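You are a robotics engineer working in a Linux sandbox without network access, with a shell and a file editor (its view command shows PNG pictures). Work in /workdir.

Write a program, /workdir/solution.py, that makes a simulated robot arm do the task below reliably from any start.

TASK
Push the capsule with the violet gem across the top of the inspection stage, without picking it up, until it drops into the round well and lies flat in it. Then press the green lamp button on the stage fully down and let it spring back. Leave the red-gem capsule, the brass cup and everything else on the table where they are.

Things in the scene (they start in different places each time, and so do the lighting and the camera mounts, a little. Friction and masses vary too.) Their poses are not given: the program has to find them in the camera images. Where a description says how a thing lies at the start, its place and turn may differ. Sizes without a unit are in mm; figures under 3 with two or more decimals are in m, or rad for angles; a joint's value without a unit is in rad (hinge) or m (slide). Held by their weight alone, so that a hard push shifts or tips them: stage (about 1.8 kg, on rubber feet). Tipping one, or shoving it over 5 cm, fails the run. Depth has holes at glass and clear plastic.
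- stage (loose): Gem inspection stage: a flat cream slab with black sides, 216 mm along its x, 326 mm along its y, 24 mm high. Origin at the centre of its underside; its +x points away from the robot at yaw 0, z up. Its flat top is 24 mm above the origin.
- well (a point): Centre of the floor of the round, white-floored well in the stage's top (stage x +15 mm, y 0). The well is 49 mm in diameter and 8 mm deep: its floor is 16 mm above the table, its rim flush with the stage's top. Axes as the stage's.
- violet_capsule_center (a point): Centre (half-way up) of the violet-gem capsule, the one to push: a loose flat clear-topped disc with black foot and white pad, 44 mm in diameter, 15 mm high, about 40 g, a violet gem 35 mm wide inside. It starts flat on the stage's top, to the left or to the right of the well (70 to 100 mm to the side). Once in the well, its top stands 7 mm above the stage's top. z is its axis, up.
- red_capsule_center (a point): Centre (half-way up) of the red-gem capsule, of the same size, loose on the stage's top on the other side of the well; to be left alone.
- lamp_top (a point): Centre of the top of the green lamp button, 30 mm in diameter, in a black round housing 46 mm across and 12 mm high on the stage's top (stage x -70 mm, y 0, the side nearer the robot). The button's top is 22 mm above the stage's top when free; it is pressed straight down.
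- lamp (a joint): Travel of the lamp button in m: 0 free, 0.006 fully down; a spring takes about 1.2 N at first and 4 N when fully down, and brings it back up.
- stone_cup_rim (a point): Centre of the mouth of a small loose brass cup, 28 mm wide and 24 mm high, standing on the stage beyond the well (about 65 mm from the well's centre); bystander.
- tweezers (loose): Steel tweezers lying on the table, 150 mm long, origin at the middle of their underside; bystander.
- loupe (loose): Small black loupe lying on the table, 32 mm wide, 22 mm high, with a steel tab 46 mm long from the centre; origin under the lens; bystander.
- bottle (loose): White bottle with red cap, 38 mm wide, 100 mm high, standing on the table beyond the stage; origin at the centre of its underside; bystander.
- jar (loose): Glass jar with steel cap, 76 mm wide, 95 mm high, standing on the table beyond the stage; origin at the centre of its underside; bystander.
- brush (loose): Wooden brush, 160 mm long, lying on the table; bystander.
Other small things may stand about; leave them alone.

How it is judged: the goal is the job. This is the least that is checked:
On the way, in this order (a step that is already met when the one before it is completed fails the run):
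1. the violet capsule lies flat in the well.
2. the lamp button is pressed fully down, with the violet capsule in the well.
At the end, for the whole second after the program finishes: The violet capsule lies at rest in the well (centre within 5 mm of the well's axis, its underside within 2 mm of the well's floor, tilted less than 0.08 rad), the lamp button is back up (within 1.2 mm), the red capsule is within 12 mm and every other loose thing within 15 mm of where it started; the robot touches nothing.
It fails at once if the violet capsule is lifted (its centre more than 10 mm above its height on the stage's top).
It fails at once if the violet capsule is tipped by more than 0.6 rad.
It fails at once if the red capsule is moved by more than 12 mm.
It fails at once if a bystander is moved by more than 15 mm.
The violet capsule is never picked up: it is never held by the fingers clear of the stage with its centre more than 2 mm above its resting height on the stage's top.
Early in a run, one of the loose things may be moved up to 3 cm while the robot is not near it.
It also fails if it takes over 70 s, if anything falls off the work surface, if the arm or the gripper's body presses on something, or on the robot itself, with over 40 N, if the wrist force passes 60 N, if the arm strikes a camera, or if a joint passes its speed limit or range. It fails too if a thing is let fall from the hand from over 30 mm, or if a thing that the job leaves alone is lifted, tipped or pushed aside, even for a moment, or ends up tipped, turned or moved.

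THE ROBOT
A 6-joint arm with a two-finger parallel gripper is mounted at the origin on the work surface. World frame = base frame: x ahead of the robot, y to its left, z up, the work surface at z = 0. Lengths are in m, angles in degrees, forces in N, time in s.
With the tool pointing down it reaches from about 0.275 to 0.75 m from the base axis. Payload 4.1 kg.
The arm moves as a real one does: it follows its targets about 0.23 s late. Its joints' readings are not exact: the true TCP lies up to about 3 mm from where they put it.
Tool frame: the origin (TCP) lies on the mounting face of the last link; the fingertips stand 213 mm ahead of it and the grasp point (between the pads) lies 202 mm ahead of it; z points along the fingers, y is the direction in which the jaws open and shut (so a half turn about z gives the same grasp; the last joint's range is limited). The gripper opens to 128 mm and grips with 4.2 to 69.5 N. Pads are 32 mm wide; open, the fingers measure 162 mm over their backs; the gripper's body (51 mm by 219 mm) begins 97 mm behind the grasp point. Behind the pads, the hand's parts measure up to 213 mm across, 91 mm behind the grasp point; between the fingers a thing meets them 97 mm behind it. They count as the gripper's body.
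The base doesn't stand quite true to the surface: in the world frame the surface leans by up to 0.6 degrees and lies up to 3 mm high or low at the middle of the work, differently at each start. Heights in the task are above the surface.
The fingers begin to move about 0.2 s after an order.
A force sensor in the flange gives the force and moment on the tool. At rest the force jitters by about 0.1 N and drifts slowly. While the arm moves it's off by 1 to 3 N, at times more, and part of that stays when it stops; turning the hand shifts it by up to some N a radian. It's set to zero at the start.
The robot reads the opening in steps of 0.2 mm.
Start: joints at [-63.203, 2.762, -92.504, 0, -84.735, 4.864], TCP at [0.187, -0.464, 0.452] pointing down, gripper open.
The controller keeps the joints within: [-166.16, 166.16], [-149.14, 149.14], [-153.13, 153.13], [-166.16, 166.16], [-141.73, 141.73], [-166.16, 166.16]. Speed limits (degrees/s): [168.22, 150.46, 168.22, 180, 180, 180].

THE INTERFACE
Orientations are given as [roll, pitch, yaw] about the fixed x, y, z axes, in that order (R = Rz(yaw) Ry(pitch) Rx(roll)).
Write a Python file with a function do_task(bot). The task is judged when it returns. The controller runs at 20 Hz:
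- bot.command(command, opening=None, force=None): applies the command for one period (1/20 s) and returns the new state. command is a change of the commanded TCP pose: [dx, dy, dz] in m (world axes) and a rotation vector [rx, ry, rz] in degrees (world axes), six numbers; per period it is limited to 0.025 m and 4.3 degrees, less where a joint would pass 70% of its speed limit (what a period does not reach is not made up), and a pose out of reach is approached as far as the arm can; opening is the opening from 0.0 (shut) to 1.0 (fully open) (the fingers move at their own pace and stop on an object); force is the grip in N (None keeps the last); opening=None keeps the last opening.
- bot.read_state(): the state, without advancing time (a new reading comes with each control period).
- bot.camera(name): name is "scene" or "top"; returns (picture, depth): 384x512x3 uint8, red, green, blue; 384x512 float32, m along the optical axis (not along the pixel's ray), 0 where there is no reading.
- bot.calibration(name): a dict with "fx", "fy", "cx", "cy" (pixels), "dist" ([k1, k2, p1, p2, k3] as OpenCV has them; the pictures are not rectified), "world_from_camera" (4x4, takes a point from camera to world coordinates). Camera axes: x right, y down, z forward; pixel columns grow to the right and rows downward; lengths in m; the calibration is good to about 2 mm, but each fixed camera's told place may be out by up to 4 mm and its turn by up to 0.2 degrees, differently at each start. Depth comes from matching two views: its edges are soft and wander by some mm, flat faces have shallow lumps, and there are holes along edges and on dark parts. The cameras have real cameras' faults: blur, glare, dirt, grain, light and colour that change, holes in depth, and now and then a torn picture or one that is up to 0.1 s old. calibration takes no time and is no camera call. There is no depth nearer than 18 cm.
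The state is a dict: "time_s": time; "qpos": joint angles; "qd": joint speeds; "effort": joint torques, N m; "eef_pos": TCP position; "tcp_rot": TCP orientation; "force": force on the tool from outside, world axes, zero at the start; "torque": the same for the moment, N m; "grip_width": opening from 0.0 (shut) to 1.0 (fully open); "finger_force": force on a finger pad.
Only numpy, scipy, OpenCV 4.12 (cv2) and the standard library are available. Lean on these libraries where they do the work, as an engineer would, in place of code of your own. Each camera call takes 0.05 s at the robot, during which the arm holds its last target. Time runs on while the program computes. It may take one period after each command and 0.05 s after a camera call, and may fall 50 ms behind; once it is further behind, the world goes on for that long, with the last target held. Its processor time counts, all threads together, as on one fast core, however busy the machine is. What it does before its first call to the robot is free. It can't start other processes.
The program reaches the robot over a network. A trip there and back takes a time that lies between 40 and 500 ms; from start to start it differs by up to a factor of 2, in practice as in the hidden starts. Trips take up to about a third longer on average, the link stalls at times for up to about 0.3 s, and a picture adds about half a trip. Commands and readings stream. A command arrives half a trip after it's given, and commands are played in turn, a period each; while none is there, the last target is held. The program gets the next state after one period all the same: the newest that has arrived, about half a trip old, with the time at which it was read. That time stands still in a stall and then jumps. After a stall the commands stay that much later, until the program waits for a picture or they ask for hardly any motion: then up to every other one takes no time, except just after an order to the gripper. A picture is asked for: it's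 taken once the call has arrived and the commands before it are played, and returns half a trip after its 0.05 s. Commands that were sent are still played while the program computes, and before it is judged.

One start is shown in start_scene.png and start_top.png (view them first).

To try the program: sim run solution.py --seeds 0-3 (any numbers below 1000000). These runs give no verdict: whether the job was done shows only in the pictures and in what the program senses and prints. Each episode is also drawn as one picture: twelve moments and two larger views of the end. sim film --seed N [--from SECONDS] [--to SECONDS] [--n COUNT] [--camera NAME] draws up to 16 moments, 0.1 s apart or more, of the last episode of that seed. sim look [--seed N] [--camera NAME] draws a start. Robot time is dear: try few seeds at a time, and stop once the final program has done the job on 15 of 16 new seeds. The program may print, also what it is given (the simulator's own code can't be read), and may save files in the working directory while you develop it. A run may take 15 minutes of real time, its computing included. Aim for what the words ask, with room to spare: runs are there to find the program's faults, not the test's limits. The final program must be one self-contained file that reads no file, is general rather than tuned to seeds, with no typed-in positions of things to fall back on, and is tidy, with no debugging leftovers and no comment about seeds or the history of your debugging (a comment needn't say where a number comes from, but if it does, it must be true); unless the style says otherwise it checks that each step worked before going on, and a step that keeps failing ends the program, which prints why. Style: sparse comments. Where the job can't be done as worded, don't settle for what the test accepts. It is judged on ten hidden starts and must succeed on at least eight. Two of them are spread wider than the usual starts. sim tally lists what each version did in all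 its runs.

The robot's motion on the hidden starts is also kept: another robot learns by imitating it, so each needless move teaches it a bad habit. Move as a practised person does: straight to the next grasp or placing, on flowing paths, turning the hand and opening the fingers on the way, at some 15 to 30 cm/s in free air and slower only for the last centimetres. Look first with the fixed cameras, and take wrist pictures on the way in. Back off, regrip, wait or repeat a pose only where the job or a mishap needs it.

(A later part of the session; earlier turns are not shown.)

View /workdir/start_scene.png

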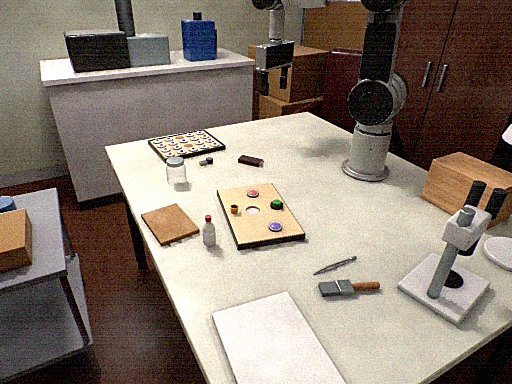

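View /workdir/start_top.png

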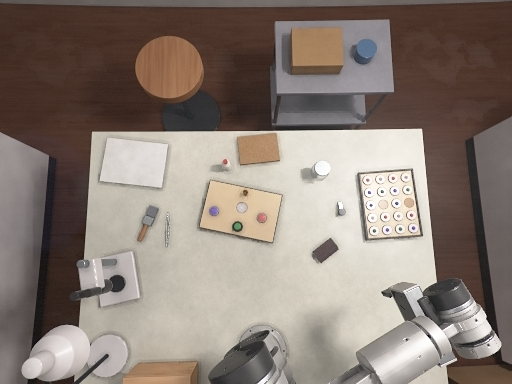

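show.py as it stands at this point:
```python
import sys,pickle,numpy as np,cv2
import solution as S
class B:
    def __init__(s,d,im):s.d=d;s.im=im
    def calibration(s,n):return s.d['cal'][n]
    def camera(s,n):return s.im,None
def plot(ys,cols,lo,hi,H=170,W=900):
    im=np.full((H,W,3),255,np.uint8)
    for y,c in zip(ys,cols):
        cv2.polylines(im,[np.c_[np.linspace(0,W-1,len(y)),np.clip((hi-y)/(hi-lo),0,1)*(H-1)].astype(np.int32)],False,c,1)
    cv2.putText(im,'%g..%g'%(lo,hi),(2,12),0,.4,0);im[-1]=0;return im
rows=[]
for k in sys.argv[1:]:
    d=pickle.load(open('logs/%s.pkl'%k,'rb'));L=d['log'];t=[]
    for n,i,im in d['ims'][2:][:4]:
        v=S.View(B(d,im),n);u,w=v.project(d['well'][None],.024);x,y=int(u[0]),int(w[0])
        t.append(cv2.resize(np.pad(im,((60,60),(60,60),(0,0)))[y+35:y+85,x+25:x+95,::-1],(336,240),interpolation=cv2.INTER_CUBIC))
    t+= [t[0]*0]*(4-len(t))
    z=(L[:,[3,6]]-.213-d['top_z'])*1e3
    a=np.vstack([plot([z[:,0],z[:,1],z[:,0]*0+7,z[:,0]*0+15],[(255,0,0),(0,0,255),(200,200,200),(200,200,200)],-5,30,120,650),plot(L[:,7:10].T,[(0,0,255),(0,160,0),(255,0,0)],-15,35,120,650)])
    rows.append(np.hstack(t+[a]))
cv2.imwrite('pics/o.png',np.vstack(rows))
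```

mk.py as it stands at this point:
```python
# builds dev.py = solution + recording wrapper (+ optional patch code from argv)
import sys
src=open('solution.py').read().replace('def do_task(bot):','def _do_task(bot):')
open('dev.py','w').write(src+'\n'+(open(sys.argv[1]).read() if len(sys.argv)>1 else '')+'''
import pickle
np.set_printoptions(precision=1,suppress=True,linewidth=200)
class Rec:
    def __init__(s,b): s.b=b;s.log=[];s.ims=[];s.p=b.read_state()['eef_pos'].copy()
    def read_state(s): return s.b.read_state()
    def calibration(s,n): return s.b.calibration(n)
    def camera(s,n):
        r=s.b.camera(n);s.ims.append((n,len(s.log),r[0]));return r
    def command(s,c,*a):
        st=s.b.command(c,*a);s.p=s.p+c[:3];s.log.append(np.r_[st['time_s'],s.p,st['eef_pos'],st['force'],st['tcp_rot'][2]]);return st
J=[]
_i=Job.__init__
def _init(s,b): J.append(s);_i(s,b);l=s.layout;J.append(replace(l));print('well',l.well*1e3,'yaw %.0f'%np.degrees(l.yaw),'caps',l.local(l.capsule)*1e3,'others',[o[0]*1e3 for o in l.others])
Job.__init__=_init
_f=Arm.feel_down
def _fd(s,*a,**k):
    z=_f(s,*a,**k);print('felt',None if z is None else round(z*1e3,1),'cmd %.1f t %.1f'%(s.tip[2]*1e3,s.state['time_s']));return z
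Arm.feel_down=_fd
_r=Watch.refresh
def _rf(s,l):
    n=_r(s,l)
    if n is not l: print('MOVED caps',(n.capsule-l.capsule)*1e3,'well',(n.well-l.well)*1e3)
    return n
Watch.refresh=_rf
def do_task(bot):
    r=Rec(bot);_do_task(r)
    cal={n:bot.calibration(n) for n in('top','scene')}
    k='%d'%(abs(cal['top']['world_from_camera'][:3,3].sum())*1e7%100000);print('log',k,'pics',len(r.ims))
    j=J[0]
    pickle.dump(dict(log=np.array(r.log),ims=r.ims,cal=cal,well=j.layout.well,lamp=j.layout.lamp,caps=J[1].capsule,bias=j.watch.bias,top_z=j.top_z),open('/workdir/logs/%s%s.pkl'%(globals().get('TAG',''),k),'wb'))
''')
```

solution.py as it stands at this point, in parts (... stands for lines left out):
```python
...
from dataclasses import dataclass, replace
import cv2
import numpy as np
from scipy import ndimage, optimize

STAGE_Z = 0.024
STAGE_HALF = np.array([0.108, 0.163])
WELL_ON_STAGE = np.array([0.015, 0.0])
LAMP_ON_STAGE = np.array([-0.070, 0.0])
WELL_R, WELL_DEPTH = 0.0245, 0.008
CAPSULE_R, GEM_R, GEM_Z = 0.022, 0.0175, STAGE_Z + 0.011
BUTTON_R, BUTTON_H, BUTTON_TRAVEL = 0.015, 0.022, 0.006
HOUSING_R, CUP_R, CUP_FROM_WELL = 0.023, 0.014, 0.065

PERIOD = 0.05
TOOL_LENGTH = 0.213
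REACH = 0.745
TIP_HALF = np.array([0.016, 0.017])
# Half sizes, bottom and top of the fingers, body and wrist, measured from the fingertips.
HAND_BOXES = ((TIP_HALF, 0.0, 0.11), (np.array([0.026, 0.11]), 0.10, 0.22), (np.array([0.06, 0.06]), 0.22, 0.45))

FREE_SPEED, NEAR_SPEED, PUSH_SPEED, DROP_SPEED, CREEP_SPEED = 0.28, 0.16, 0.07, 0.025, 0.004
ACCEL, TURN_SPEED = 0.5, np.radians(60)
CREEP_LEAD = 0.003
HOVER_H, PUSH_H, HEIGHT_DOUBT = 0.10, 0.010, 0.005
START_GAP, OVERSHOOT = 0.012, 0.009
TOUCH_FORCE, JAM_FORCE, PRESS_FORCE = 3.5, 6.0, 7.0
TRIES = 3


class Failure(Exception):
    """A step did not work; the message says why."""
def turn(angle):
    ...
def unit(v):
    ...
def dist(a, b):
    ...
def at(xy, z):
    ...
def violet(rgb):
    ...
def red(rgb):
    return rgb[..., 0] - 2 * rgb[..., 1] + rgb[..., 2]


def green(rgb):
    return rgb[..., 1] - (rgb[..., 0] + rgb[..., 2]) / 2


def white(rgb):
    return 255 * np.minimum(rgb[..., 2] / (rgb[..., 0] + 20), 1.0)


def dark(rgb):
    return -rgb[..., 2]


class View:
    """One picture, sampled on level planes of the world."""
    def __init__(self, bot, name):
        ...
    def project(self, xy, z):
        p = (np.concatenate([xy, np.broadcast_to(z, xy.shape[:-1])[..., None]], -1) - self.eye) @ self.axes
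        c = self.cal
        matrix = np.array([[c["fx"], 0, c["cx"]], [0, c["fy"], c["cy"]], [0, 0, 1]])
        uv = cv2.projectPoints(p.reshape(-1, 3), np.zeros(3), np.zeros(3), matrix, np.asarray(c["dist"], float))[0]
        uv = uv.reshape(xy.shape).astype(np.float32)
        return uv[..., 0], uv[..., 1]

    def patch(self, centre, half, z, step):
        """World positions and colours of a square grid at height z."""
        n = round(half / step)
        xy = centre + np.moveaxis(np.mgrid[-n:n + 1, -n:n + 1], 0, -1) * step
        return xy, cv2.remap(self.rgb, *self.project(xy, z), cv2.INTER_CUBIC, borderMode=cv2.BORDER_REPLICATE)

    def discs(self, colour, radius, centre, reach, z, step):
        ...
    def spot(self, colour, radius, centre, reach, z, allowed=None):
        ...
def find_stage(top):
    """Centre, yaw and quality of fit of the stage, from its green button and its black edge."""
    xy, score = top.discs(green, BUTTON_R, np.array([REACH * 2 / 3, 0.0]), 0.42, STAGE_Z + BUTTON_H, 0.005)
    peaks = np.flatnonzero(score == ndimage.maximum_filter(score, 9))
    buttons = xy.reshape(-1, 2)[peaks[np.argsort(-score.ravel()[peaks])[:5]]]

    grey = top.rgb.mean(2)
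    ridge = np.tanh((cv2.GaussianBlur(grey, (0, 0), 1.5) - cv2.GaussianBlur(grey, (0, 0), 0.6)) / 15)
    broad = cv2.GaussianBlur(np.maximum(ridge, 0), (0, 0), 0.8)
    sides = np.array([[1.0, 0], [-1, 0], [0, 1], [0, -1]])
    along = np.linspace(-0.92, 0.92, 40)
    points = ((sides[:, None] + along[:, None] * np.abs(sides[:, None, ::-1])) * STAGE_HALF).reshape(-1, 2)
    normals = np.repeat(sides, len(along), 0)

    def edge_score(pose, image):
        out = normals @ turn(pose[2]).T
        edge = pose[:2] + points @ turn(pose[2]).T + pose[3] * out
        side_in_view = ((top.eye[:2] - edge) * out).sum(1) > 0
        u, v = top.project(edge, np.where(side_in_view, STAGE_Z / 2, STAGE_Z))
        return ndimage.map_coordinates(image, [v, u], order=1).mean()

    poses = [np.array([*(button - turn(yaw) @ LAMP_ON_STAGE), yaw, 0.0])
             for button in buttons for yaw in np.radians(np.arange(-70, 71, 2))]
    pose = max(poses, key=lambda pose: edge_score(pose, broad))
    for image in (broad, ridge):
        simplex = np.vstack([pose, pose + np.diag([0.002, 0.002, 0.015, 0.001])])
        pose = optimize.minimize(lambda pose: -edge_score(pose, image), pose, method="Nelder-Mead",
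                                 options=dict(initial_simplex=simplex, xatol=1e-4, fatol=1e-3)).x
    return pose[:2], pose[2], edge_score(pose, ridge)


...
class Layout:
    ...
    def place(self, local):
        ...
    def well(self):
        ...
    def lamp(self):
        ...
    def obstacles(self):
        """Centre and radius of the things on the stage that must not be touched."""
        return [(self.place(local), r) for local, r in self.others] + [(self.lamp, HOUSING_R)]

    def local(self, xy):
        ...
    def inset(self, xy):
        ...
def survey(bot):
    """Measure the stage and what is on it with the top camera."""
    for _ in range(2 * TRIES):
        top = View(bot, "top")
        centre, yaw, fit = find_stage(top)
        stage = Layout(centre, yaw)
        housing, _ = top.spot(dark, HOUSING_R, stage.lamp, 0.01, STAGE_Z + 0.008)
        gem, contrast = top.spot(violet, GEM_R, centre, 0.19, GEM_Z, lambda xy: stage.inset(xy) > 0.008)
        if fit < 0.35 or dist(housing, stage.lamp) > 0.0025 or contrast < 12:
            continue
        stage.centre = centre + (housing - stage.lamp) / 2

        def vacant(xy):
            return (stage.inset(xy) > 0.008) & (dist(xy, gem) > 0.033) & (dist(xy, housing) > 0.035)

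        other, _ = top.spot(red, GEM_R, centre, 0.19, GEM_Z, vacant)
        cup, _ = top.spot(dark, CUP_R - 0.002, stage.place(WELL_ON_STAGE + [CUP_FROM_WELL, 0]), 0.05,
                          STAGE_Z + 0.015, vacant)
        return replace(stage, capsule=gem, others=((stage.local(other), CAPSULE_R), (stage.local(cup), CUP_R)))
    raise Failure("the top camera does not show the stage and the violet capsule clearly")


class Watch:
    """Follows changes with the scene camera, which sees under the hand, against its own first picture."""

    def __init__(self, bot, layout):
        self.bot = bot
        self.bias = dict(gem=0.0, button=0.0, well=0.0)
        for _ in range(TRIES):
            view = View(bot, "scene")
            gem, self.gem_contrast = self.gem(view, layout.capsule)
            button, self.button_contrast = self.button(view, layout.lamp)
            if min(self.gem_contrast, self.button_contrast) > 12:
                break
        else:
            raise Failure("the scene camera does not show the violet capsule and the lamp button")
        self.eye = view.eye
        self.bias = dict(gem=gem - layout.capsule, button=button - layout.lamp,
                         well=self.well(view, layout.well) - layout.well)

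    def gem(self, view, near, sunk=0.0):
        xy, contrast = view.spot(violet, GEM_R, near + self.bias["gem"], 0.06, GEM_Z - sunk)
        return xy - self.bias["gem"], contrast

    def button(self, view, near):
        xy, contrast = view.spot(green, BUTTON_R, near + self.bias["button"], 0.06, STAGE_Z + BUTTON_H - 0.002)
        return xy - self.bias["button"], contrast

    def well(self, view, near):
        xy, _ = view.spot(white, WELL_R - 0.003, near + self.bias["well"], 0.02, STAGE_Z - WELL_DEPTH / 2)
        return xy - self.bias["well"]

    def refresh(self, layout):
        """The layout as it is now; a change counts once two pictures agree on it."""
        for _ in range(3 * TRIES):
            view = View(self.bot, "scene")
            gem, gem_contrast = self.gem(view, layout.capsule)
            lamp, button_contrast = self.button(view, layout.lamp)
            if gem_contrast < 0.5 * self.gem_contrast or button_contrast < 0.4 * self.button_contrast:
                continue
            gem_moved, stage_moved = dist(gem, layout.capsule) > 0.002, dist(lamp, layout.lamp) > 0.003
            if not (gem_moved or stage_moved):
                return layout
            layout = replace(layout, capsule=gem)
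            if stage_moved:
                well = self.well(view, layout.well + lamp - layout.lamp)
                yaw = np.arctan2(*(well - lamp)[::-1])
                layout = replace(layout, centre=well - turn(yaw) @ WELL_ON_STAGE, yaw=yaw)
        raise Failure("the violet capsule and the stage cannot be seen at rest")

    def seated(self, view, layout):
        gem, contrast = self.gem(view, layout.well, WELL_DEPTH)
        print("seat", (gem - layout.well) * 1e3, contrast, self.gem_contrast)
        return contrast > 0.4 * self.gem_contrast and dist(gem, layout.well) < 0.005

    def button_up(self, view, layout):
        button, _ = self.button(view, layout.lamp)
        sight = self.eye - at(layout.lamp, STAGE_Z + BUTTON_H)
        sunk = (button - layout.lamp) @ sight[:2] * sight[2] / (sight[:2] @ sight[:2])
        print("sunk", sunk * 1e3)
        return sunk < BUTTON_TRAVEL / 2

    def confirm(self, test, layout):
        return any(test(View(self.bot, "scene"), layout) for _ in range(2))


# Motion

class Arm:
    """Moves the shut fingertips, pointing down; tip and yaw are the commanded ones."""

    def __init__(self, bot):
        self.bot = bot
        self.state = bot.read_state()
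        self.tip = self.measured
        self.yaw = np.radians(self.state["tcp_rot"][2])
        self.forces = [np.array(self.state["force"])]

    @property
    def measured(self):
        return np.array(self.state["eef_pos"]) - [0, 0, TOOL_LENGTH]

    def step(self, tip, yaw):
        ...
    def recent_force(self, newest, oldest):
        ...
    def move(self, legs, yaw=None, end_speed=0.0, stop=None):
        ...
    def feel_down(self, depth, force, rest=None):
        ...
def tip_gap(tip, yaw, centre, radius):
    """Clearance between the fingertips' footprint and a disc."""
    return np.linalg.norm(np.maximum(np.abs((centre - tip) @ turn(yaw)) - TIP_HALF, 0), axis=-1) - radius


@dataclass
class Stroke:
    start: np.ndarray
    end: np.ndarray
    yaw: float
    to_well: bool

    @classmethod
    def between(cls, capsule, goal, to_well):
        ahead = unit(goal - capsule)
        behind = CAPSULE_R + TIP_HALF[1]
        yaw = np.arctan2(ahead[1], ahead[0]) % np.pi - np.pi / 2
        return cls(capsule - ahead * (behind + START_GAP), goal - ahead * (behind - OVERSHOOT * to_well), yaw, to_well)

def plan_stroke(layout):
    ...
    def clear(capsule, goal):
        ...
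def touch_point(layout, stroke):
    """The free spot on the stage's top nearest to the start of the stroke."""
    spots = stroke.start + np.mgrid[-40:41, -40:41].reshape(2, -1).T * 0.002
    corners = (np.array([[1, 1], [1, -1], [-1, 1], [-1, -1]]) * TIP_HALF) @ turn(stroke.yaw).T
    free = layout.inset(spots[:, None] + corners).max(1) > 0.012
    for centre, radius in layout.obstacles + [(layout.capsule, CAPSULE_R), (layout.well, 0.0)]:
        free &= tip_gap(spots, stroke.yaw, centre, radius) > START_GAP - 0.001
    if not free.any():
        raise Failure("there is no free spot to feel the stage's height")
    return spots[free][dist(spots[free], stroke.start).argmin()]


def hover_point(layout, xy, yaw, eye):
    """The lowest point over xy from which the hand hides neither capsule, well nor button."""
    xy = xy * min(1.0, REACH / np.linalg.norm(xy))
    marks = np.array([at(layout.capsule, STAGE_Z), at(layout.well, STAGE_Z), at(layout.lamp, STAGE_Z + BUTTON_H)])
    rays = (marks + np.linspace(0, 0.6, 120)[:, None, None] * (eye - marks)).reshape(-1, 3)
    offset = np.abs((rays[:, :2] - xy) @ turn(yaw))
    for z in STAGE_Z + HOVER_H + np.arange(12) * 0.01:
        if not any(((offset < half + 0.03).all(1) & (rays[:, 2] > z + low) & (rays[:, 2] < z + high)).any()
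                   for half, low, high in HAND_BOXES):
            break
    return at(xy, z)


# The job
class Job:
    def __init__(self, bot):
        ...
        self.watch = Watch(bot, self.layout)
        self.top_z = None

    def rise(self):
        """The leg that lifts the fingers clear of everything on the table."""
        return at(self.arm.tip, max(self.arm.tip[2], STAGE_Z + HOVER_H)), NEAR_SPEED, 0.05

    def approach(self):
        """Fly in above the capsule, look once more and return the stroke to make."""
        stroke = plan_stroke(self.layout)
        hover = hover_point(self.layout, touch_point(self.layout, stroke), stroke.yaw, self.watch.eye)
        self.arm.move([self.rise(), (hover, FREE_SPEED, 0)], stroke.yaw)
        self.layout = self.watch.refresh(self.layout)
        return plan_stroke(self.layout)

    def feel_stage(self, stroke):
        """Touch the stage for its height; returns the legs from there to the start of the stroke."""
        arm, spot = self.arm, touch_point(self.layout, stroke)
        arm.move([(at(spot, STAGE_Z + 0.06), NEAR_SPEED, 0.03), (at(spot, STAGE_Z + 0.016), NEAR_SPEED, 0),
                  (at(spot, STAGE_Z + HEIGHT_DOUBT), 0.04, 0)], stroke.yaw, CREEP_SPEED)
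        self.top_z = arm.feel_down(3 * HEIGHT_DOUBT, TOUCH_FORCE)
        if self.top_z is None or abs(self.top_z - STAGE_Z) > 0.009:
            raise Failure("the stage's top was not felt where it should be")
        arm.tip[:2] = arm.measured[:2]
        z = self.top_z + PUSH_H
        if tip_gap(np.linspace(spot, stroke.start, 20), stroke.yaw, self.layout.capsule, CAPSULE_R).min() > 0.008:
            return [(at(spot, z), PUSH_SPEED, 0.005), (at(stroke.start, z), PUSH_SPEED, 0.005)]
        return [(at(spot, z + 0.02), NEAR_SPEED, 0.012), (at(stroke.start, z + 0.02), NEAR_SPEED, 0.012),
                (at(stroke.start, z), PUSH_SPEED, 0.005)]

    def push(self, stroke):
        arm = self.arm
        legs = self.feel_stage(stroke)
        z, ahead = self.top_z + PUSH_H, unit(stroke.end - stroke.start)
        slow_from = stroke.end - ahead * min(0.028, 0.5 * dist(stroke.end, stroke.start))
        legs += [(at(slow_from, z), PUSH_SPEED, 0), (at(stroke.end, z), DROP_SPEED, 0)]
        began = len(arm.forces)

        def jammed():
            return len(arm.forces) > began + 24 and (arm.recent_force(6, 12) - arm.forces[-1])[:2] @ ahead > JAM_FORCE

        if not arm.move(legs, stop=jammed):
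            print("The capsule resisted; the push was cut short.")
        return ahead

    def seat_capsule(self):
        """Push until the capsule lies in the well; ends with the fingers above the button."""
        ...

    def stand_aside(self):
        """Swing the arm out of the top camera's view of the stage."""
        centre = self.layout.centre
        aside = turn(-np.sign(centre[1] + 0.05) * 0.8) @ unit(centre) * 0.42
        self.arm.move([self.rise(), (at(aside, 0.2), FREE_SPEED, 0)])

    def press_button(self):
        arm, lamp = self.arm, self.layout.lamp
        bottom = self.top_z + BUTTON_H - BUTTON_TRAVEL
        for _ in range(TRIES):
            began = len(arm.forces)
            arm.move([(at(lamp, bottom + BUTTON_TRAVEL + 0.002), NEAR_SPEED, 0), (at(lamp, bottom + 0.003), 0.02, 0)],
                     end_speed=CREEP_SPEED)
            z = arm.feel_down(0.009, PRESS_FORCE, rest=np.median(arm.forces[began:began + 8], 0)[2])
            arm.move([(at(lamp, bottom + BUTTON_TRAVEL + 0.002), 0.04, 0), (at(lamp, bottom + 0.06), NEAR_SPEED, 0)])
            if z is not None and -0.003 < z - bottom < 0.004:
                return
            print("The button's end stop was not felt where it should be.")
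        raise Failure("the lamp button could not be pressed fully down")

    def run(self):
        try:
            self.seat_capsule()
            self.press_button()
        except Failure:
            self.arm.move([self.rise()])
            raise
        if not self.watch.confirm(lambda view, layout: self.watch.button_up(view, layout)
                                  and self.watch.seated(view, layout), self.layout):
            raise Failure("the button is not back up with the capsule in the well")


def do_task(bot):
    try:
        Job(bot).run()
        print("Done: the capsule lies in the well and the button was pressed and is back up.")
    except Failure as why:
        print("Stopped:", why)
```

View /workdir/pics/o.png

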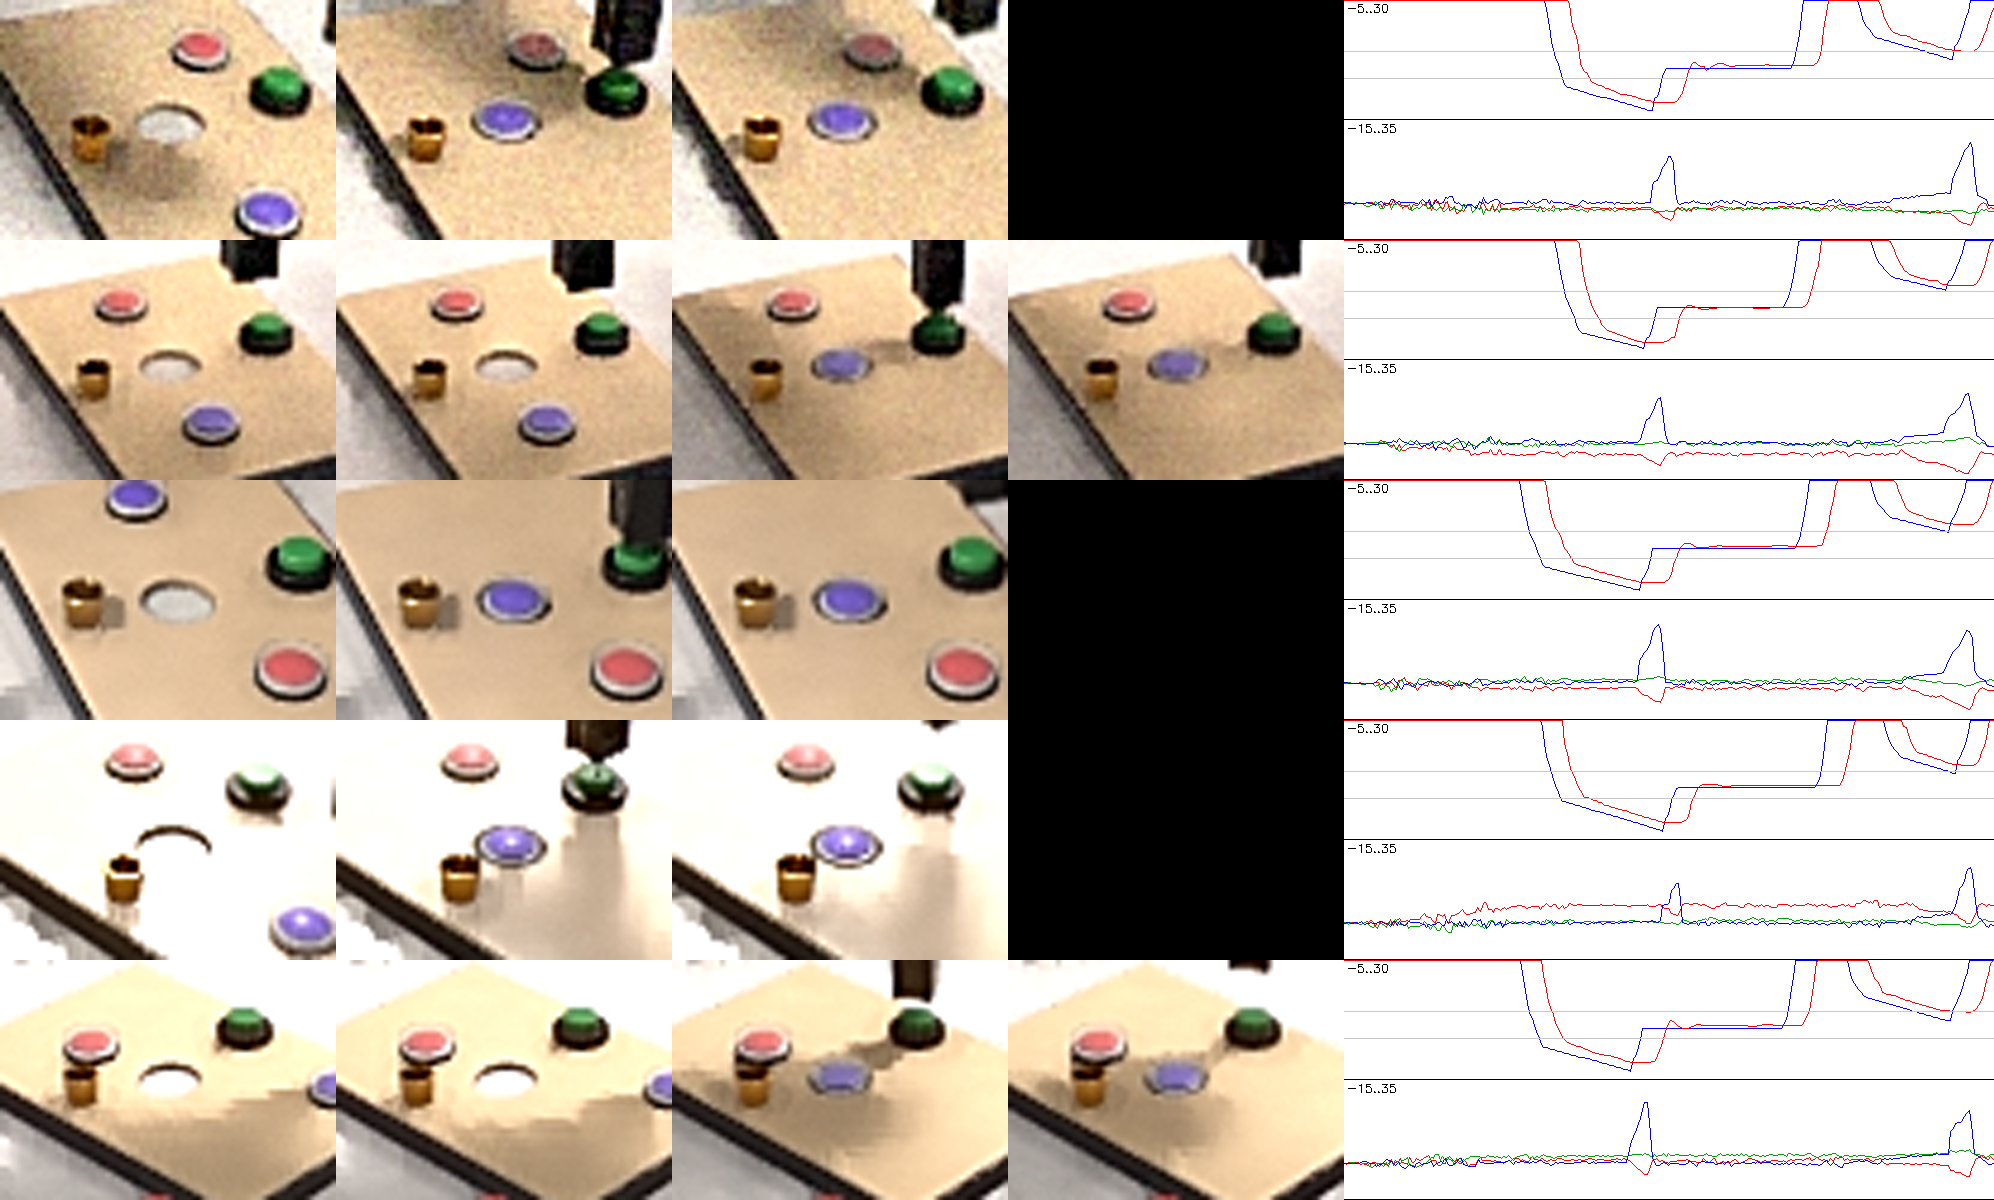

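```bash
cd /workdir; python3 - <<'E'
s=open('solution.py').read()
a=s.index('class Watch:');b=s.index('# Motion')
s=s[:a]+'''class Watch:
    """Follows changes with the scene camera, which sees under the hand, against its own first picture."""
    STEP, HALF, SEARCH = 0.0025, 0.25, 16

    def __init__(self, bot, layout):
        self.bot, self.first = bot, replace(layout)
        view = View(bot, "scene")
        self.eye = view.eye
        gem, contrast = view.spot(violet, GEM_R, layout.capsule, 0.045, GEM_Z)
        self.gem_bias, self.least_contrast = gem - layout.capsule, max(MIN_CONTRAST, 0.35 * contrast)
        self.sees_gem = contrast > MIN_CONTRAST
        self.button_bias = self.button(view, layout) - layout.lamp

        xy, self.reference = self.detail(view)
        fixed = layout.inset(xy) > -0.03
        for centre, radius in layout.obstacles[:-1] + [(layout.capsule, CAPSULE_R)]:
            fixed &= dist(xy, centre + self.gem_bias) > radius + 0.025
        self.mask = fixed.astype(np.uint8)

    def detail(self, view):
        xy, rgb = view.patch(self.first.centre, self.HALF, STAGE_Z, self.STEP)
        grey = rgb[..., 0]
        return xy, np.tanh((cv2.GaussianBlur(grey, (0, 0), 1) - cv2.GaussianBlur(grey, (0, 0), 3)) / 40)

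    @staticmethod
    def button(view, layout):
        return view.spot(green, BUTTON_R, layout.lamp, 0.04, STAGE_Z + BUTTON_H)[0]

    def stage(self, view):
        """The stage's centre and yaw by registering the view with the first one, or None."""
        now, n = self.detail(view)[1], self.SEARCH
        match = cv2.matchTemplate(now, (self.reference * self.mask)[n:-n, n:-n], cv2.TM_CCORR)
        warp = np.c_[np.eye(2), n - np.array(cv2.minMaxLoc(match)[3])].astype(np.float32)
        try:
            likeness, warp = cv2.findTransformECC(now, self.reference, warp, cv2.MOTION_EUCLIDEAN,
                                                  (cv2.TERM_CRITERIA_COUNT | cv2.TERM_CRITERIA_EPS, 30, 1e-4), self.mask, 3)
        except cv2.error:
            return None
        warp, middle = cv2.invertAffineTransform(warp), np.full(2, round(self.HALF / self.STEP))
        shift = (warp @ [*middle, 1] - middle)[::-1] * self.STEP
        self.like = likeness
        return (self.first.centre + shift, self.first.yaw + np.arctan2(warp[0, 1], warp[0, 0])) if likeness > 0.5 else None

    def gem(self, view, near, z):
        xy, contrast = view.spot(violet, GEM_R, near + self.gem_bias, 0.05, z)
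        return xy - self.gem_bias if self.sees_gem and contrast > self.least_contrast else None

    def refresh(self, layout):
        """The layout as it is now, or None if unclear; a change counts once two pictures agree on it."""
        for _ in range(2 * TRIES):
            view = View(self.bot, "scene")
            gem, stage = self.gem(view, layout.capsule, GEM_Z), self.stage(view)
            if gem is None or stage is None:
                continue
            seen = Layout(*stage, gem, layout.others)
            if max(dist(seen.well, layout.well), dist(seen.lamp, layout.lamp)) > 0.003:
                layout = seen
            elif dist(gem, layout.capsule) > 0.003:
                layout = replace(layout, capsule=gem)
            else:
                return layout
        return None

    def capsule_seated(self, layout):
        """Seen from the side, the gem is on the well's axis only if it has also sunk by the well's depth."""
        gem = self.gem(View(self.bot, "scene"), layout.well, GEM_Z - WELL_DEPTH)
        return gem is not None and dist(gem, layout.well) < SEATED_OFFSET

    def button_up(self, layout):
        shift = self.button(View(self.bot, "scene"), layout) - self.button_bias - layout.lamp
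        sight = self.eye - at(layout.lamp, STAGE_Z + BUTTON_H)
        return shift @ sight[:2] * sight[2] / (sight[:2] @ sight[:2]) < 0.6 * BUTTON_TRAVEL


'''+s[b:]
s=s.replace('''def white(rgb):
    return 255 * np.minimum(rgb[..., 2] / (rgb[..., 0] + 20), 1.0)


''','')
s=s.replace("WELL_R, WELL_DEPTH = 0.0245, 0.008","WELL_DEPTH = 0.008")
s=s.replace("TRIES = 3\n","MIN_CONTRAST, SEATED_OFFSET = 12, 0.0045\nTRIES = 3\n").replace("contrast < 12","contrast < MIN_CONTRAST")
s=s.replace("REACH = 0.745\n","NEAREST, REACH = 0.275, 0.745\n")
s=s.replace("""    xy, score = top.discs(green, BUTTON_R, np.array([REACH * 2 / 3, 0.0]), 0.42, STAGE_Z + BUTTON_H, 0.005)""","""    workspace = np.array([(NEAREST + REACH) / 2, 0.0])
    xy, score = top.discs(green, BUTTON_R, workspace, 0.42, STAGE_Z + BUTTON_H, 0.005)""")
s=s.replace("""that must not be touched.""","""that must not be touched, the lamp last.""")
a=s.index('    def approach(self):');b=s.index('    def feel_stage')
s=s[:a]+'''    def fly_in(self):
        stroke = plan_stroke(self.layout)
        hover = hover_point(self.layout, touch_point(self.layout, stroke), stroke.yaw, self.watch.eye)
        self.arm.move([self.rise(), (hover, FREE_SPEED, 0)], stroke.yaw)

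    def look_from_above(self):
        """Swing the arm out of the top camera's view of the stage and measure afresh."""
        centre = self.layout.centre
        aside = turn(-0.8 if centre[1] > -0.05 else 0.8) @ unit(centre) * 0.42
        self.arm.move([self.rise(), (at(aside, 2 * HOVER_H), FREE_SPEED, 0)])
        self.layout = survey(self.bot)

    def approach(self):
        """Fly in above the capsule, look whether anything has moved and return the stroke to make."""
        self.fly_in()
        layout = self.watch.refresh(self.layout)
        if layout is None:
            self.look_from_above()
            self.fly_in()
        else:
            self.layout = layout
        return plan_stroke(self.layout)

'''+s[b:]
a=s.index('        if not arm.move(legs, stop=jammed)');b=s.index('    def press_button')
s=s[:a]+'''        return arm.move(legs, stop=jammed)

    def go_over_button(self, away):
        lamp = self.layout.lamp
        self.arm.move([(away, NEAR_SPEED, 0.018), (at(lamp, self.top_z + CARRY_H), NEAR_SPEED, 0.012),
                       (at(lamp, self.top_z + BUTTON_H + 0.01), NEAR_SPEED, 0)])

    def seat_capsule(self):
        """Push until the capsule lies in the well; ends with the fingers above the button."""
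        arm = self.arm
        for _ in range(TRIES):
            stroke = self.approach()
            finished = self.push(stroke)
            if finished and stroke.to_well:
                self.go_over_button(at(arm.tip[:2] - 0.004 * stroke.ahead, self.top_z + CARRY_H))
                if twice(self.watch.capsule_seated, self.layout):
                    return
            elif finished:
                self.layout.capsule = stroke.end + stroke.ahead * (CAPSULE_R + TIP_HALF[1])
                continue
            self.look_from_above()
            if finished and dist(self.layout.capsule, self.layout.well) < SEATED_OFFSET:
                self.go_over_button(at(self.layout.lamp, STAGE_Z + HOVER_H))
                return
            print("The capsule is not in the well yet.")
        raise Failure("the capsule would not settle in the well")

'''+s[b:]
s=s.replace("""        z, ahead = self.top_z + PUSH_H, unit(stroke.end - stroke.start)
""","""        z, ahead = self.top_z + PUSH_H, stroke.ahead
""").replace("""    def push(self, stroke):
""","""    def push(self, stroke):
        \"\"\"Make the stroke; False if it met resistance and was cut short.\"\"\"
""")
s=s.replace("""    @classmethod
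    def between""","""    @property
    def ahead(self):
        return unit(self.end - self.start)

    @classmethod
    def between""")
s=s.replace("""        if not self.watch.confirm(lambda view, layout: self.watch.button_up(view, layout)
                                  and self.watch.seated(view, layout), self.layout):
            raise Failure("the button is not back up with the capsule in the well")""","""        if not twice(self.watch.button_up, self.layout):
            raise Failure("the lamp button was not seen to spring back")""")
s=s.replace("""# The job
""","""# The job

def twice(test, layout):
    \"\"\"A camera test gets a second picture, as one may be torn.\"\"\"
    return test(layout) or test(layout)

""")
s=s.replace("HOVER_H, PUSH_H, HEIGHT_DOUBT = 0.10,","HOVER_H, CARRY_H, PUSH_H, HEIGHT_DOUBT = 0.10, 0.045,")
s=s.replace("    return at(xy, z)\n\n\n# The job","    return at(xy, z)\n\n\n# The job")
open('solution.py','w').write(s)
m=open('mk.py').read()
m=m.replace("bias=j.watch.bias,","").replace("    if n is not l: print(","    if n is None: print('UNCLEAR')\n    elif n is not l: print(")
m=m.replace("def do_task(bot):\n    r=Rec","""_g=Watch.gem
def _gg(s,v,near,z):
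    g=_g(s,v,near,z);print('gem',None if g is None else (g-near)*1e3,'z %.3f'%z);return g
Watch.gem=_gg
def do_task(bot):
    r=Rec""")
open('mk.py','w').write(m)
E
cat > ev2.py <<'E'
import glob,pickle,time,sys,numpy as np,cv2
import solution as S
np.set_printoptions(precision=1,suppress=True,linewidth=200)
class B:
    def __init__(s,d,i):s.d=d;s.i=i
    def calibration(s,n):return s.d['cal'][n]
    def camera(s,n):return s.d['ims'][s.i][2],None
for f in sorted(glob.glob('logs/*.pkl')):
    d=pickle.load(open(f,'rb'));l=S.survey(B(d,0));w=S.Watch(B(d,1),l);o=[]
    for i,(sh,dy) in [(2,((0,0),0)),(-1,((0,0),0)),(2,((.02,-.022),.12)),(2,((-.028,.01),-.2))]:
        v=S.View(B(d,i),'scene')
        pr=v.project
        # pretend that the world was turned by dy about the stage's centre and shifted by sh
        v.project=lambda xy,z:pr((xy-l.centre-sh)@S.turn(dy)+l.centre,z)
        t=time.process_time();r=w.stage(v);t=time.process_time()-t
        o.append('None' if r is None else '%s %.2f° %.2f'%((r[0]-l.centre-sh)*1e3,np.degrees(r[1]-l.yaw-dy),w.like))
    w.bot=B(d,-1);print(f,' | '.join(o),'%.3f'%t,w.button_up(l),w.capsule_seated(l))
E
python3 ev2.py
```

```text
logs/30540.pkl [-0. -0.] 0.01° 1.00 | [0.  0.1] 0.05° 0.95 | [-0. -0.] 0.00° 1.00 | [-0. -0.] 0.00° 1.00 0.024 True True
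logs/60517.pkl [-0.   0.1] 0.03° 1.00 | [0.  0.2] -0.02° 0.85 | [-0.   0.1] 0.03° 0.99 | None 0.029 True True
logs/63363.pkl [-0.   0.1] 0.02° 0.98 | [-0.2  0.4] -0.12° 0.85 | [-0.   0.1] 0.02° 0.98 | [-0.   0.1] 0.02° 0.98 0.024 True True
logs/A53832.pkl [0.  0.2] 0.06° 0.90 | [0.1 0. ] 0.10° 0.88 | [-0.   0.2] 0.05° 0.90 | [0.1 0.2] 0.05° 0.90 0.024 True True
logs/A87902.pkl [-0.2 -0. ] 0.04° 0.92 | [0.1 0. ] 0.01° 0.90 | [-0.2 -0.1] 0.04° 0.92 | None 0.047 True True
logs/B32739.pkl [0. 0.] -0.00° 1.00 | [-0.  0.] -0.03° 0.94 | [0. 0.] 0.00° 1.00 | [0. 0.] 0.00° 1.00 0.031 True True
logs/B4911.pkl [0.3 0.5] -0.05° 0.90 | [0.1 0.3] 0.09° 0.94 | [0.2 0.5] -0.05° 0.90 | [0.4 0.4] -0.05° 0.90 0.020 True True
logs/C30187.pkl [0.2 0.2] 0.02° 0.97 | [0.  0.3] 0.04° 0.93 | [0.1 0.2] 0.02° 0.97 | [0.2 0.2] 0.02° 0.97 0.022 True True
```

```bash
cd /workdir; python3 - <<'E'
s=open('solution.py').read()
s=s.replace("        self.like = likeness\n","")
s=s.replace("""        return (self.first.centre + shift, self.first.yaw + np.arctan2(warp[0, 1], warp[0, 0])) if likeness > 0.5 else None
""","""        swing = np.arctan2(warp[0, 1], warp[0, 0])
        return (self.first.centre + shift, self.first.yaw + swing) if likeness > 0.6 else None
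""")
s=s.replace("""            likeness, warp = cv2.findTransformECC(now, self.reference, warp, cv2.MOTION_EUCLIDEAN,
                                                  (cv2.TERM_CRITERIA_COUNT | cv2.TERM_CRITERIA_EPS, 30, 1e-4), self.mask, 3)
""","""            likeness, warp = cv2.findTransformECC(now, self.reference, warp, cv2.MOTION_EUCLIDEAN, until, self.mask, 3)
""").replace("""        try:
            likeness""","""        until = cv2.TERM_CRITERIA_COUNT | cv2.TERM_CRITERIA_EPS, 30, 1e-4
        try:
            likeness""")
s=s.replace("""        legs = self.feel_stage(stroke)
""","""        if self.top_z is None:
            legs = self.feel_stage(stroke)
        else:
            arm.move([(at(stroke.start, self.top_z + CARRY_H), NEAR_SPEED, 0.02),
                      (at(stroke.start, self.top_z + PUSH_H), NEAR_SPEED, 0)], stroke.yaw)
            legs = []
""")
open('solution.py','w').write(s)
E
sed -i 's/0.015/0.023/' pA.py
cat > pC.py <<'E'
TAG='C'
_s=survey
def survey(b):
    l=_s(b);return replace(l,others=(l.others[0],(l.others[1][0],0.026)))
_a=Job.approach
def _aa(s):
    st=_a(s);print('to_well',st.to_well,st.start*1e3,st.end*1e3);return st
Job.approach=_aa
E
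cat > pD.py <<'E'
TAG='D'
_w=Watch.__init__
def _ww(s,*a): _w(s,*a);s.sees_gem=False
Watch.__init__=_ww
E
python3 mk.py pA.py; sim run dev.py --seeds 9;python3 mk.py pC.py; sim run dev.py --seeds 34; python3 mk.py pD.py; sim run dev.py --seeds 4
```

```text
seed 9: ran (26.55 s, 0.05 s of it while the program computed)
  peaks (forces smoothed over 0.04 s; joint_speed as a share of its limit): {'wrist_N': 24.44, 'joint_speed': 0.26}
  printed:
    well [552.1 126.2] yaw -11 caps [-13.2 104.8] others [array([ 40. , -77.2]), array([82. ,  6.3])]
    gem [0.1 0. ] z 0.035
    felt 22.1 cmd 23.1 t 8.4
    gem [-7.5  7.2] z 0.027
    gem [-7.4  6.7] z 0.027
    The capsule is not in the well yet.
    gem [-0.5  1.7] z 0.035
    gem [1.3 0.5] z 0.027
    felt 39.4 cmd 40.4 t 24.0
    Done: the capsule lies in the well and the button was pressed and is back up.
    log 47521 pics 9
seed 9 drawn, picture: /workdir/pics/film_20_9.png
1 run
seed 34: ran (17.6 s, 0.05 s of it while the program computed)
  peaks (forces smoothed over 0.04 s; joint_speed as a share of its limit): {'wrist_N': 20.37, 'joint_speed': 0.26}
  printed:
    well [506.7 194.4] yaw 6 caps [43.4 80. ] others [array([  2.8, -71.9]), array([80.8, 18.3])]
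    gem [0.2 0.3] z 0.035
    to_well True [538.4 326.6] [513.7 223.6]
    felt 21.6 cmd 22.6 t 8.9
    gem [ 0.5 -1.5] z 0.027
    felt 38.0 cmd 39.0 t 15.0
    Done: the capsule lies in the well and the button was pressed and is back up.
    log 54739 pics 5
seed 34 drawn, picture: /workdir/pics/film_21_34.png
1 run
seed 4: ran (24.59 s, 0.05 s of it while the program computed)
  peaks (forces smoothed over 0.04 s; joint_speed as a share of its limit): {'wrist_N': 21.86, 'joint_speed': 0.23}
  printed:
    well [523.5  44.1] yaw -17 caps [ 24.7 -36.2] others [array([ 9.4, 80.5]), array([82.8, 23.6])]
    gem None z 0.035
    gem None z 0.035
    gem None z 0.035
    gem None z 0.035
    gem None z 0.035
    gem None z 0.035
    UNCLEAR
    felt 27.2 cmd 28.2 t 10.6
    gem None z 0.027
    gem None z 0.027
    felt 43.6 cmd 44.6 t 22.1
    Done: the capsule lies in the well and the button was pressed and is back up.
    log 60911 pics 13
seed 4 drawn, picture: /workdir/pics/film_22_4.png
1 run
```

```bash
cd /workdir; sed -i 's/0.026/0.034/' pC.py; python3 mk.py pC.py; sim run dev.py --seeds 26; python3 show.py A47521 C54739 D60911
```

View /workdir/pics/film_20_9.png

```text
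seed 26: ran (16.83 s)
  peaks (forces smoothed over 0.04 s; joint_speed as a share of its limit): {'wrist_N': 21.36, 'joint_speed': 0.22}
  printed:
    well [577.8 -67.8] yaw 8 caps [55.2 84.8] others [array([  4.3, -94.5]), array([ 81. , -15.6])]
    gem [-0.1 -0.4] z 0.035
    to_well True [620.1  70.8] [586.6 -39.1]
    felt 21.0 cmd 22.0 t 8.1
    gem [-0.3  2.1] z 0.027
    felt 38.0 cmd 39.0 t 14.3
    Done: the capsule lies in the well and the button was pressed and is back up.
    log 36577 pics 5
seed 26 drawn, picture: /workdir/pics/film_23_26.png
1 run
```

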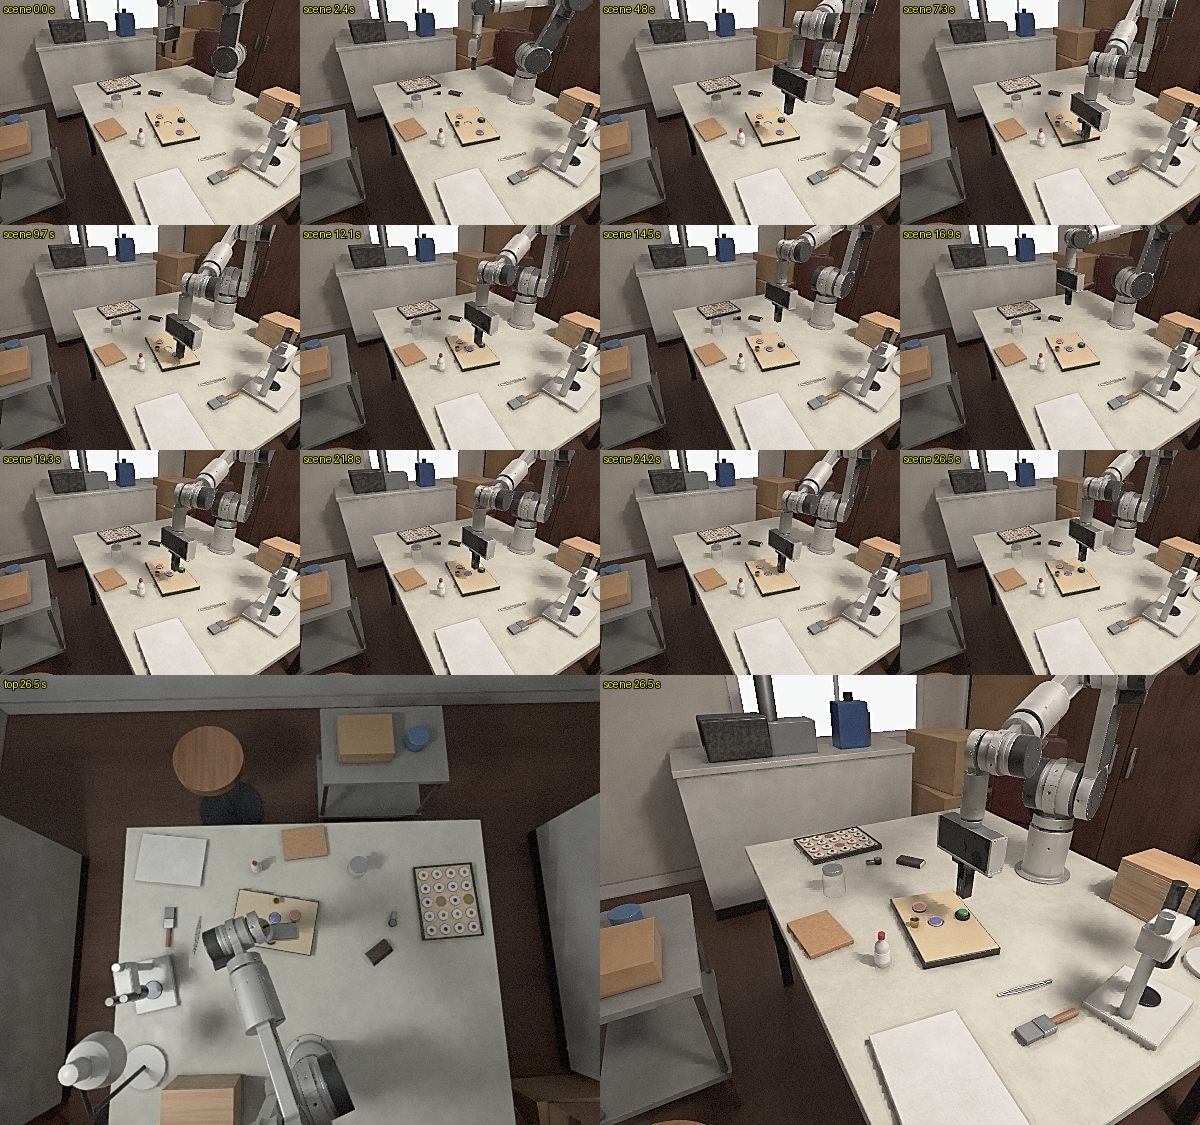

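```bash
cd /workdir; sed -i 's/0.034/0.028/' pC.py; python3 mk.py pC.py; sim run dev.py --seeds 25
cat > ev3.py <<'E'
import glob,pickle,numpy as np,cv2
import solution as S
class B:
    def __init__(s,d,i):s.d=d;s.i=i
    def calibration(s,n):return s.d['cal'][n]
    def camera(s,n):return s.d['ims'][s.i][2],None
def foot(v,near):
    g,_=v.spot(S.violet,S.GEM_R,near,.06,S.GEM_Z)
    a=np.arctan2(*(v.eye[:2]-g)[::-1])+np.linspace(-.6,.6,9)
    xy=g+np.linspace(.016,.028,7)[:,None,None]*np.c_[np.cos(a),np.sin(a)]
    y=cv2.remap(v.rgb,*v.project(xy,S.STAGE_Z+.002),cv2.INTER_LINEAR)[...,0].mean(1)
    xy=g+np.linspace(.032,.04,3)[:,None,None]*np.c_[np.cos(a),np.sin(a)]
    return y.min()/np.median(cv2.remap(v.rgb,*v.project(xy,S.STAGE_Z),cv2.INTER_LINEAR)[...,0])
for f in sorted(glob.glob('logs/*.pkl')):
    d=pickle.load(open(f,'rb'))
    print(f,' '.join('%.2f'%foot(S.View(B(d,i),'scene'),(d['caps']+d['well'])/2) for i,m in enumerate(d['ims']) if m[0]=='scene'))
E
python3 ev3.py
```

```text
seed 25: ran (19.45 s, 0.07 s of it while the program computed)
  peaks (forces smoothed over 0.04 s; joint_speed as a share of its limit): {'wrist_N': 20.88, 'joint_speed': 0.3}
  printed:
    well [552.4 -57.2] yaw -5 caps [ 63.2 -85.2] others [array([-43.2,  74.8]), array([ 83.3, -18.9])]
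    gem [ 0.5 -0.4] z 0.035
    to_well False [ 636.8 -172.4] [ 606.6 -154.4]
    felt 24.0 cmd 25.0 t 7.2
    gem [-4.8  2.3] z 0.035
    gem [-0.1 -0.3] z 0.035
    MOVED caps [-4.8  2.3] well [0. 0.]
    to_well True [ 578.9 -182.1] [558.6 -86.5]
    gem [-0.4  0.4] z 0.027
    felt 41.5 cmd 42.5 t 16.9
    Done: the capsule lies in the well and the button was pressed and is back up.
    log 67334 pics 7
seed 25 drawn, picture: /workdir/pics/film_24_25.png
1 run
logs/30540.pkl 0.24 0.26 0.71 0.76
logs/60517.pkl 0.26 0.25 0.91 0.90
logs/63363.pkl 0.33 0.31 0.78 0.82
logs/A47521.pkl 0.25 0.23 0.29 0.24 0.40 0.77 0.81
logs/A53832.pkl 0.24 0.23 0.25 0.80 0.82
logs/A87902.pkl 0.18 0.21 0.66 0.72
logs/B32739.pkl 0.29 0.29 0.79 0.79
logs/B4911.pkl 0.28 0.39 0.72 0.70
logs/C30187.pkl 0.18 0.17 0.17 0.92 0.98
logs/C36577.pkl 0.10 0.11 0.90 0.91
logs/C54739.pkl 0.15 0.16 0.62 0.64
logs/C67334.pkl 0.54 0.49 0.27 0.25 0.91 0.91
logs/D60911.pkl 0.37 0.35 0.34 0.33 0.36 0.36 0.36 0.86 0.85 0.87
```

```bash
cd /workdir; python3 - <<'E'
s=open('solution.py').read()
s=s.replace("START_GAP, OVERSHOOT = 0.012, 0.009","START_GAP, OVERSHOOT = 0.016, 0.008")
a=s.index('    def capsule_seated');b=s.index('    def button_up')
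s=s[:a]+'''    def capsule_seated(self, layout):
        """The gem has sunk onto the well's axis and the rim hides the capsule's black foot."""
        view = View(self.bot, "scene")
        gem = self.gem(view, layout.well, GEM_Z - WELL_DEPTH)
        if gem is None or dist(gem, layout.well) > SEATED_OFFSET:
            return False
        gem = view.spot(violet, GEM_R, gem + self.gem_bias, 0.03, GEM_Z)[0]
        facing = np.array([turn(angle) @ unit(self.eye[:2] - gem) for angle in np.linspace(-0.6, 0.6, 9)])
        arcs = view.colours(gem + np.arange(0.016, 0.041, 0.002)[:, None, None] * facing, STAGE_Z + 0.002)[..., 0]
        return arcs[:7].mean(1).min() > 0.42 * np.median(arcs[-4:])

'''+s[b:]
s=s.replace('''    def patch(self''','''    def colours(self, xy, z):
        return cv2.remap(self.rgb, *self.project(xy, z), cv2.INTER_CUBIC, borderMode=cv2.BORDER_REPLICATE)

    def patch(self''').replace("return xy, cv2.remap(self.rgb, *self.project(xy, z), cv2.INTER_CUBIC, borderMode=cv2.BORDER_REPLICATE)","return xy, self.colours(xy, z)")
s=s.replace("> START_GAP - 0.001","> START_GAP - 0.002")
open('solution.py','w').write(s)
E
cat > ev4.py <<'E'
import glob,pickle,numpy as np,sys
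import solution as S
from show import B
E
python3 - <<'E'
import glob,pickle,numpy as np
import solution as S
class B:
    def __init__(s,d,i):s.d=d;s.i=i
    def calibration(s,n):return s.d['cal'][n]
    def camera(s,n):return s.d['ims'][s.i][2],None
for f in sorted(glob.glob('logs/*.pkl')):
    d=pickle.load(open(f,'rb'));l=S.survey(B(d,0));w=S.Watch(B(d,1),l);o=[]
    for i,m in enumerate(d['ims']):
        if m[0]=='scene': w.bot=B(d,i);o.append(int(w.capsule_seated(l)))
        elif i: n=S.survey(B(d,i));o.append('top d=%.1f'%(1e3*S.dist(n.capsule,n.well)))
    print(f,o)
E
python3 mk.py; sim run dev.py --seeds 100-105
```

```text
logs/30540.pkl [0, 0, 1, 1]
logs/60517.pkl [0, 0, 1, 1]
logs/63363.pkl [0, 0, 1, 1]
logs/A47521.pkl [0, 0, 0, 0, 'top d=15.0', 0, 1, 1]
logs/A53832.pkl [0, 0, 0, 1, 1]
logs/A87902.pkl [0, 0, 1, 1]
logs/B32739.pkl [0, 0, 1, 1]
logs/B4911.pkl [0, 0, 1, 1]
logs/C30187.pkl [0, 0, 0, 1, 1]
logs/C36577.pkl [0, 0, 1, 1]
logs/C54739.pkl [0, 0, 1, 1]
logs/C67334.pkl [0, 0, 0, 0, 1, 1]
logs/D60911.pkl [0, 0, 0, 0, 0, 0, 0, 'top d=37.2', 1, 1, 'top d=1.8', 1]
seed 100: ran (19.01 s, 0.07 s of it while the program computed)
  peaks (forces smoothed over 0.04 s; joint_speed as a share of its limit): {'wrist_N': 25.22, 'joint_speed': 0.24}
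  printed:
    well [517.6 121.4] yaw -18 caps [ 30.6 127.6] others [array([ 16. , -93.7]), array([79.4,  7.3])]
    gem [-0.2  0. ] z 0.035
    felt 22.2 cmd 23.2 t 9.1
    gem [-3.4  0.8] z 0.027
    felt 39.9 cmd 40.9 t 16.3
    Done: the capsule lies in the well and the button was pressed and is back up.
    log 10114 pics 5
seed 101: ran (16.42 s, 0.06 s of it while the program computed)
  peaks (forces smoothed over 0.04 s; joint_speed as a share of its limit): {'wrist_N': 19.15, 'joint_speed': 0.18}
  printed:
    well [570.8 -41.2] yaw 4 caps [ 48.5 -98.4] others [array([-19.1,  96.8]), array([78.8, 19.3])]
    gem [-0.  -0.4] z 0.035
    felt 22.6 cmd 23.6 t 6.9
    gem [-2.1 -3.5] z 0.027
    felt 37.0 cmd 38.0 t 13.9
    Done: the capsule lies in the well and the button was pressed and is back up.
    log 96986 pics 5
seed 102: ran (17.14 s, 0.06 s of it while the program computed)
  peaks (forces smoothed over 0.04 s; joint_speed as a share of its limit): {'wrist_N': 26.26, 'joint_speed': 0.21}
  printed:
    well [552.1  68.4] yaw -8 caps [ 12.9 -97.2] others [array([17.5, 82.6]), array([82.4, 20.4])]
    gem [ 0.1 -0.1] z 0.035
    felt 21.2 cmd 22.2 t 8.0
    gem [-0.2 -2.5] z 0.027
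    felt 38.1 cmd 39.1 t 14.4
    Done: the capsule lies in the well and the button was pressed and is back up.
    log 10668 pics 5
seed 103: ran (17.62 s, 0.06 s of it while the program computed)
  peaks (forces smoothed over 0.04 s; joint_speed as a share of its limit): {'wrist_N': 35.88, 'joint_speed': 0.28}
  printed:
    well [541.4  60.8] yaw 14 caps [-48.9  97.8] others [array([ 18.1, -86. ]), array([82. , -8.1])]
    gem [0.1 0.1] z 0.035
    felt 20.8 cmd 21.8 t 8.3
    gem [-2.9  2. ] z 0.027
    felt 36.7 cmd 37.7 t 15.0
    Done: the capsule lies in the well and the button was pressed and is back up.
    log 45767 pics 5
seed 104: ran (15.76 s, 0.05 s of it while the program computed)
  peaks (forces smoothed over 0.04 s; joint_speed as a share of its limit): {'wrist_N': 21.74, 'joint_speed': 0.21}
  printed:
    well [556.4  -5. ] yaw -15 caps [52.5 57. ] others [array([ 13.1, -76.1]), array([ 82.6, -15.2])]
    gem [0.1 0.2] z 0.035
    felt 22.6 cmd 23.6 t 7.4
    gem [-1.2 -1. ] z 0.027
    felt 39.6 cmd 40.6 t 13.2
    Done: the capsule lies in the well and the button was pressed and is back up.
    log 94676 pics 5
seed 105: ran (14.59 s, 0.05 s of it while the program computed)
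  peaks (forces smoothed over 0.04 s; joint_speed as a share of its limit): {'wrist_N': 27.47, 'joint_speed': 0.19}
  printed:
    well [586.7  43.9] yaw -0 caps [ 34.2 -86.9] others [array([-10.5,  76. ]), array([82.2, -7.1])]
    gem [-0.   0.2] z 0.035
    felt 26.1 cmd 27.1 t 5.9
    gem [0.4 0.8] z 0.027
    felt 42.8 cmd 43.8 t 11.9
    Done: the capsule lies in the well and the button was pressed and is back up.
    log 54389 pics 5
seed 100 drawn, picture: /workdir/pics/film_30_100.png
seed 101 drawn, picture: /workdir/pics/film_30_101.png
seed 102 drawn, picture: /workdir/pics/film_30_102.png
seed 103 drawn, picture: /workdir/pics/film_30_103.png
seed 104 drawn, picture: /workdir/pics/film_30_104.png
seed 105 drawn, picture: /workdir/pics/film_30_105.png
6 run
```

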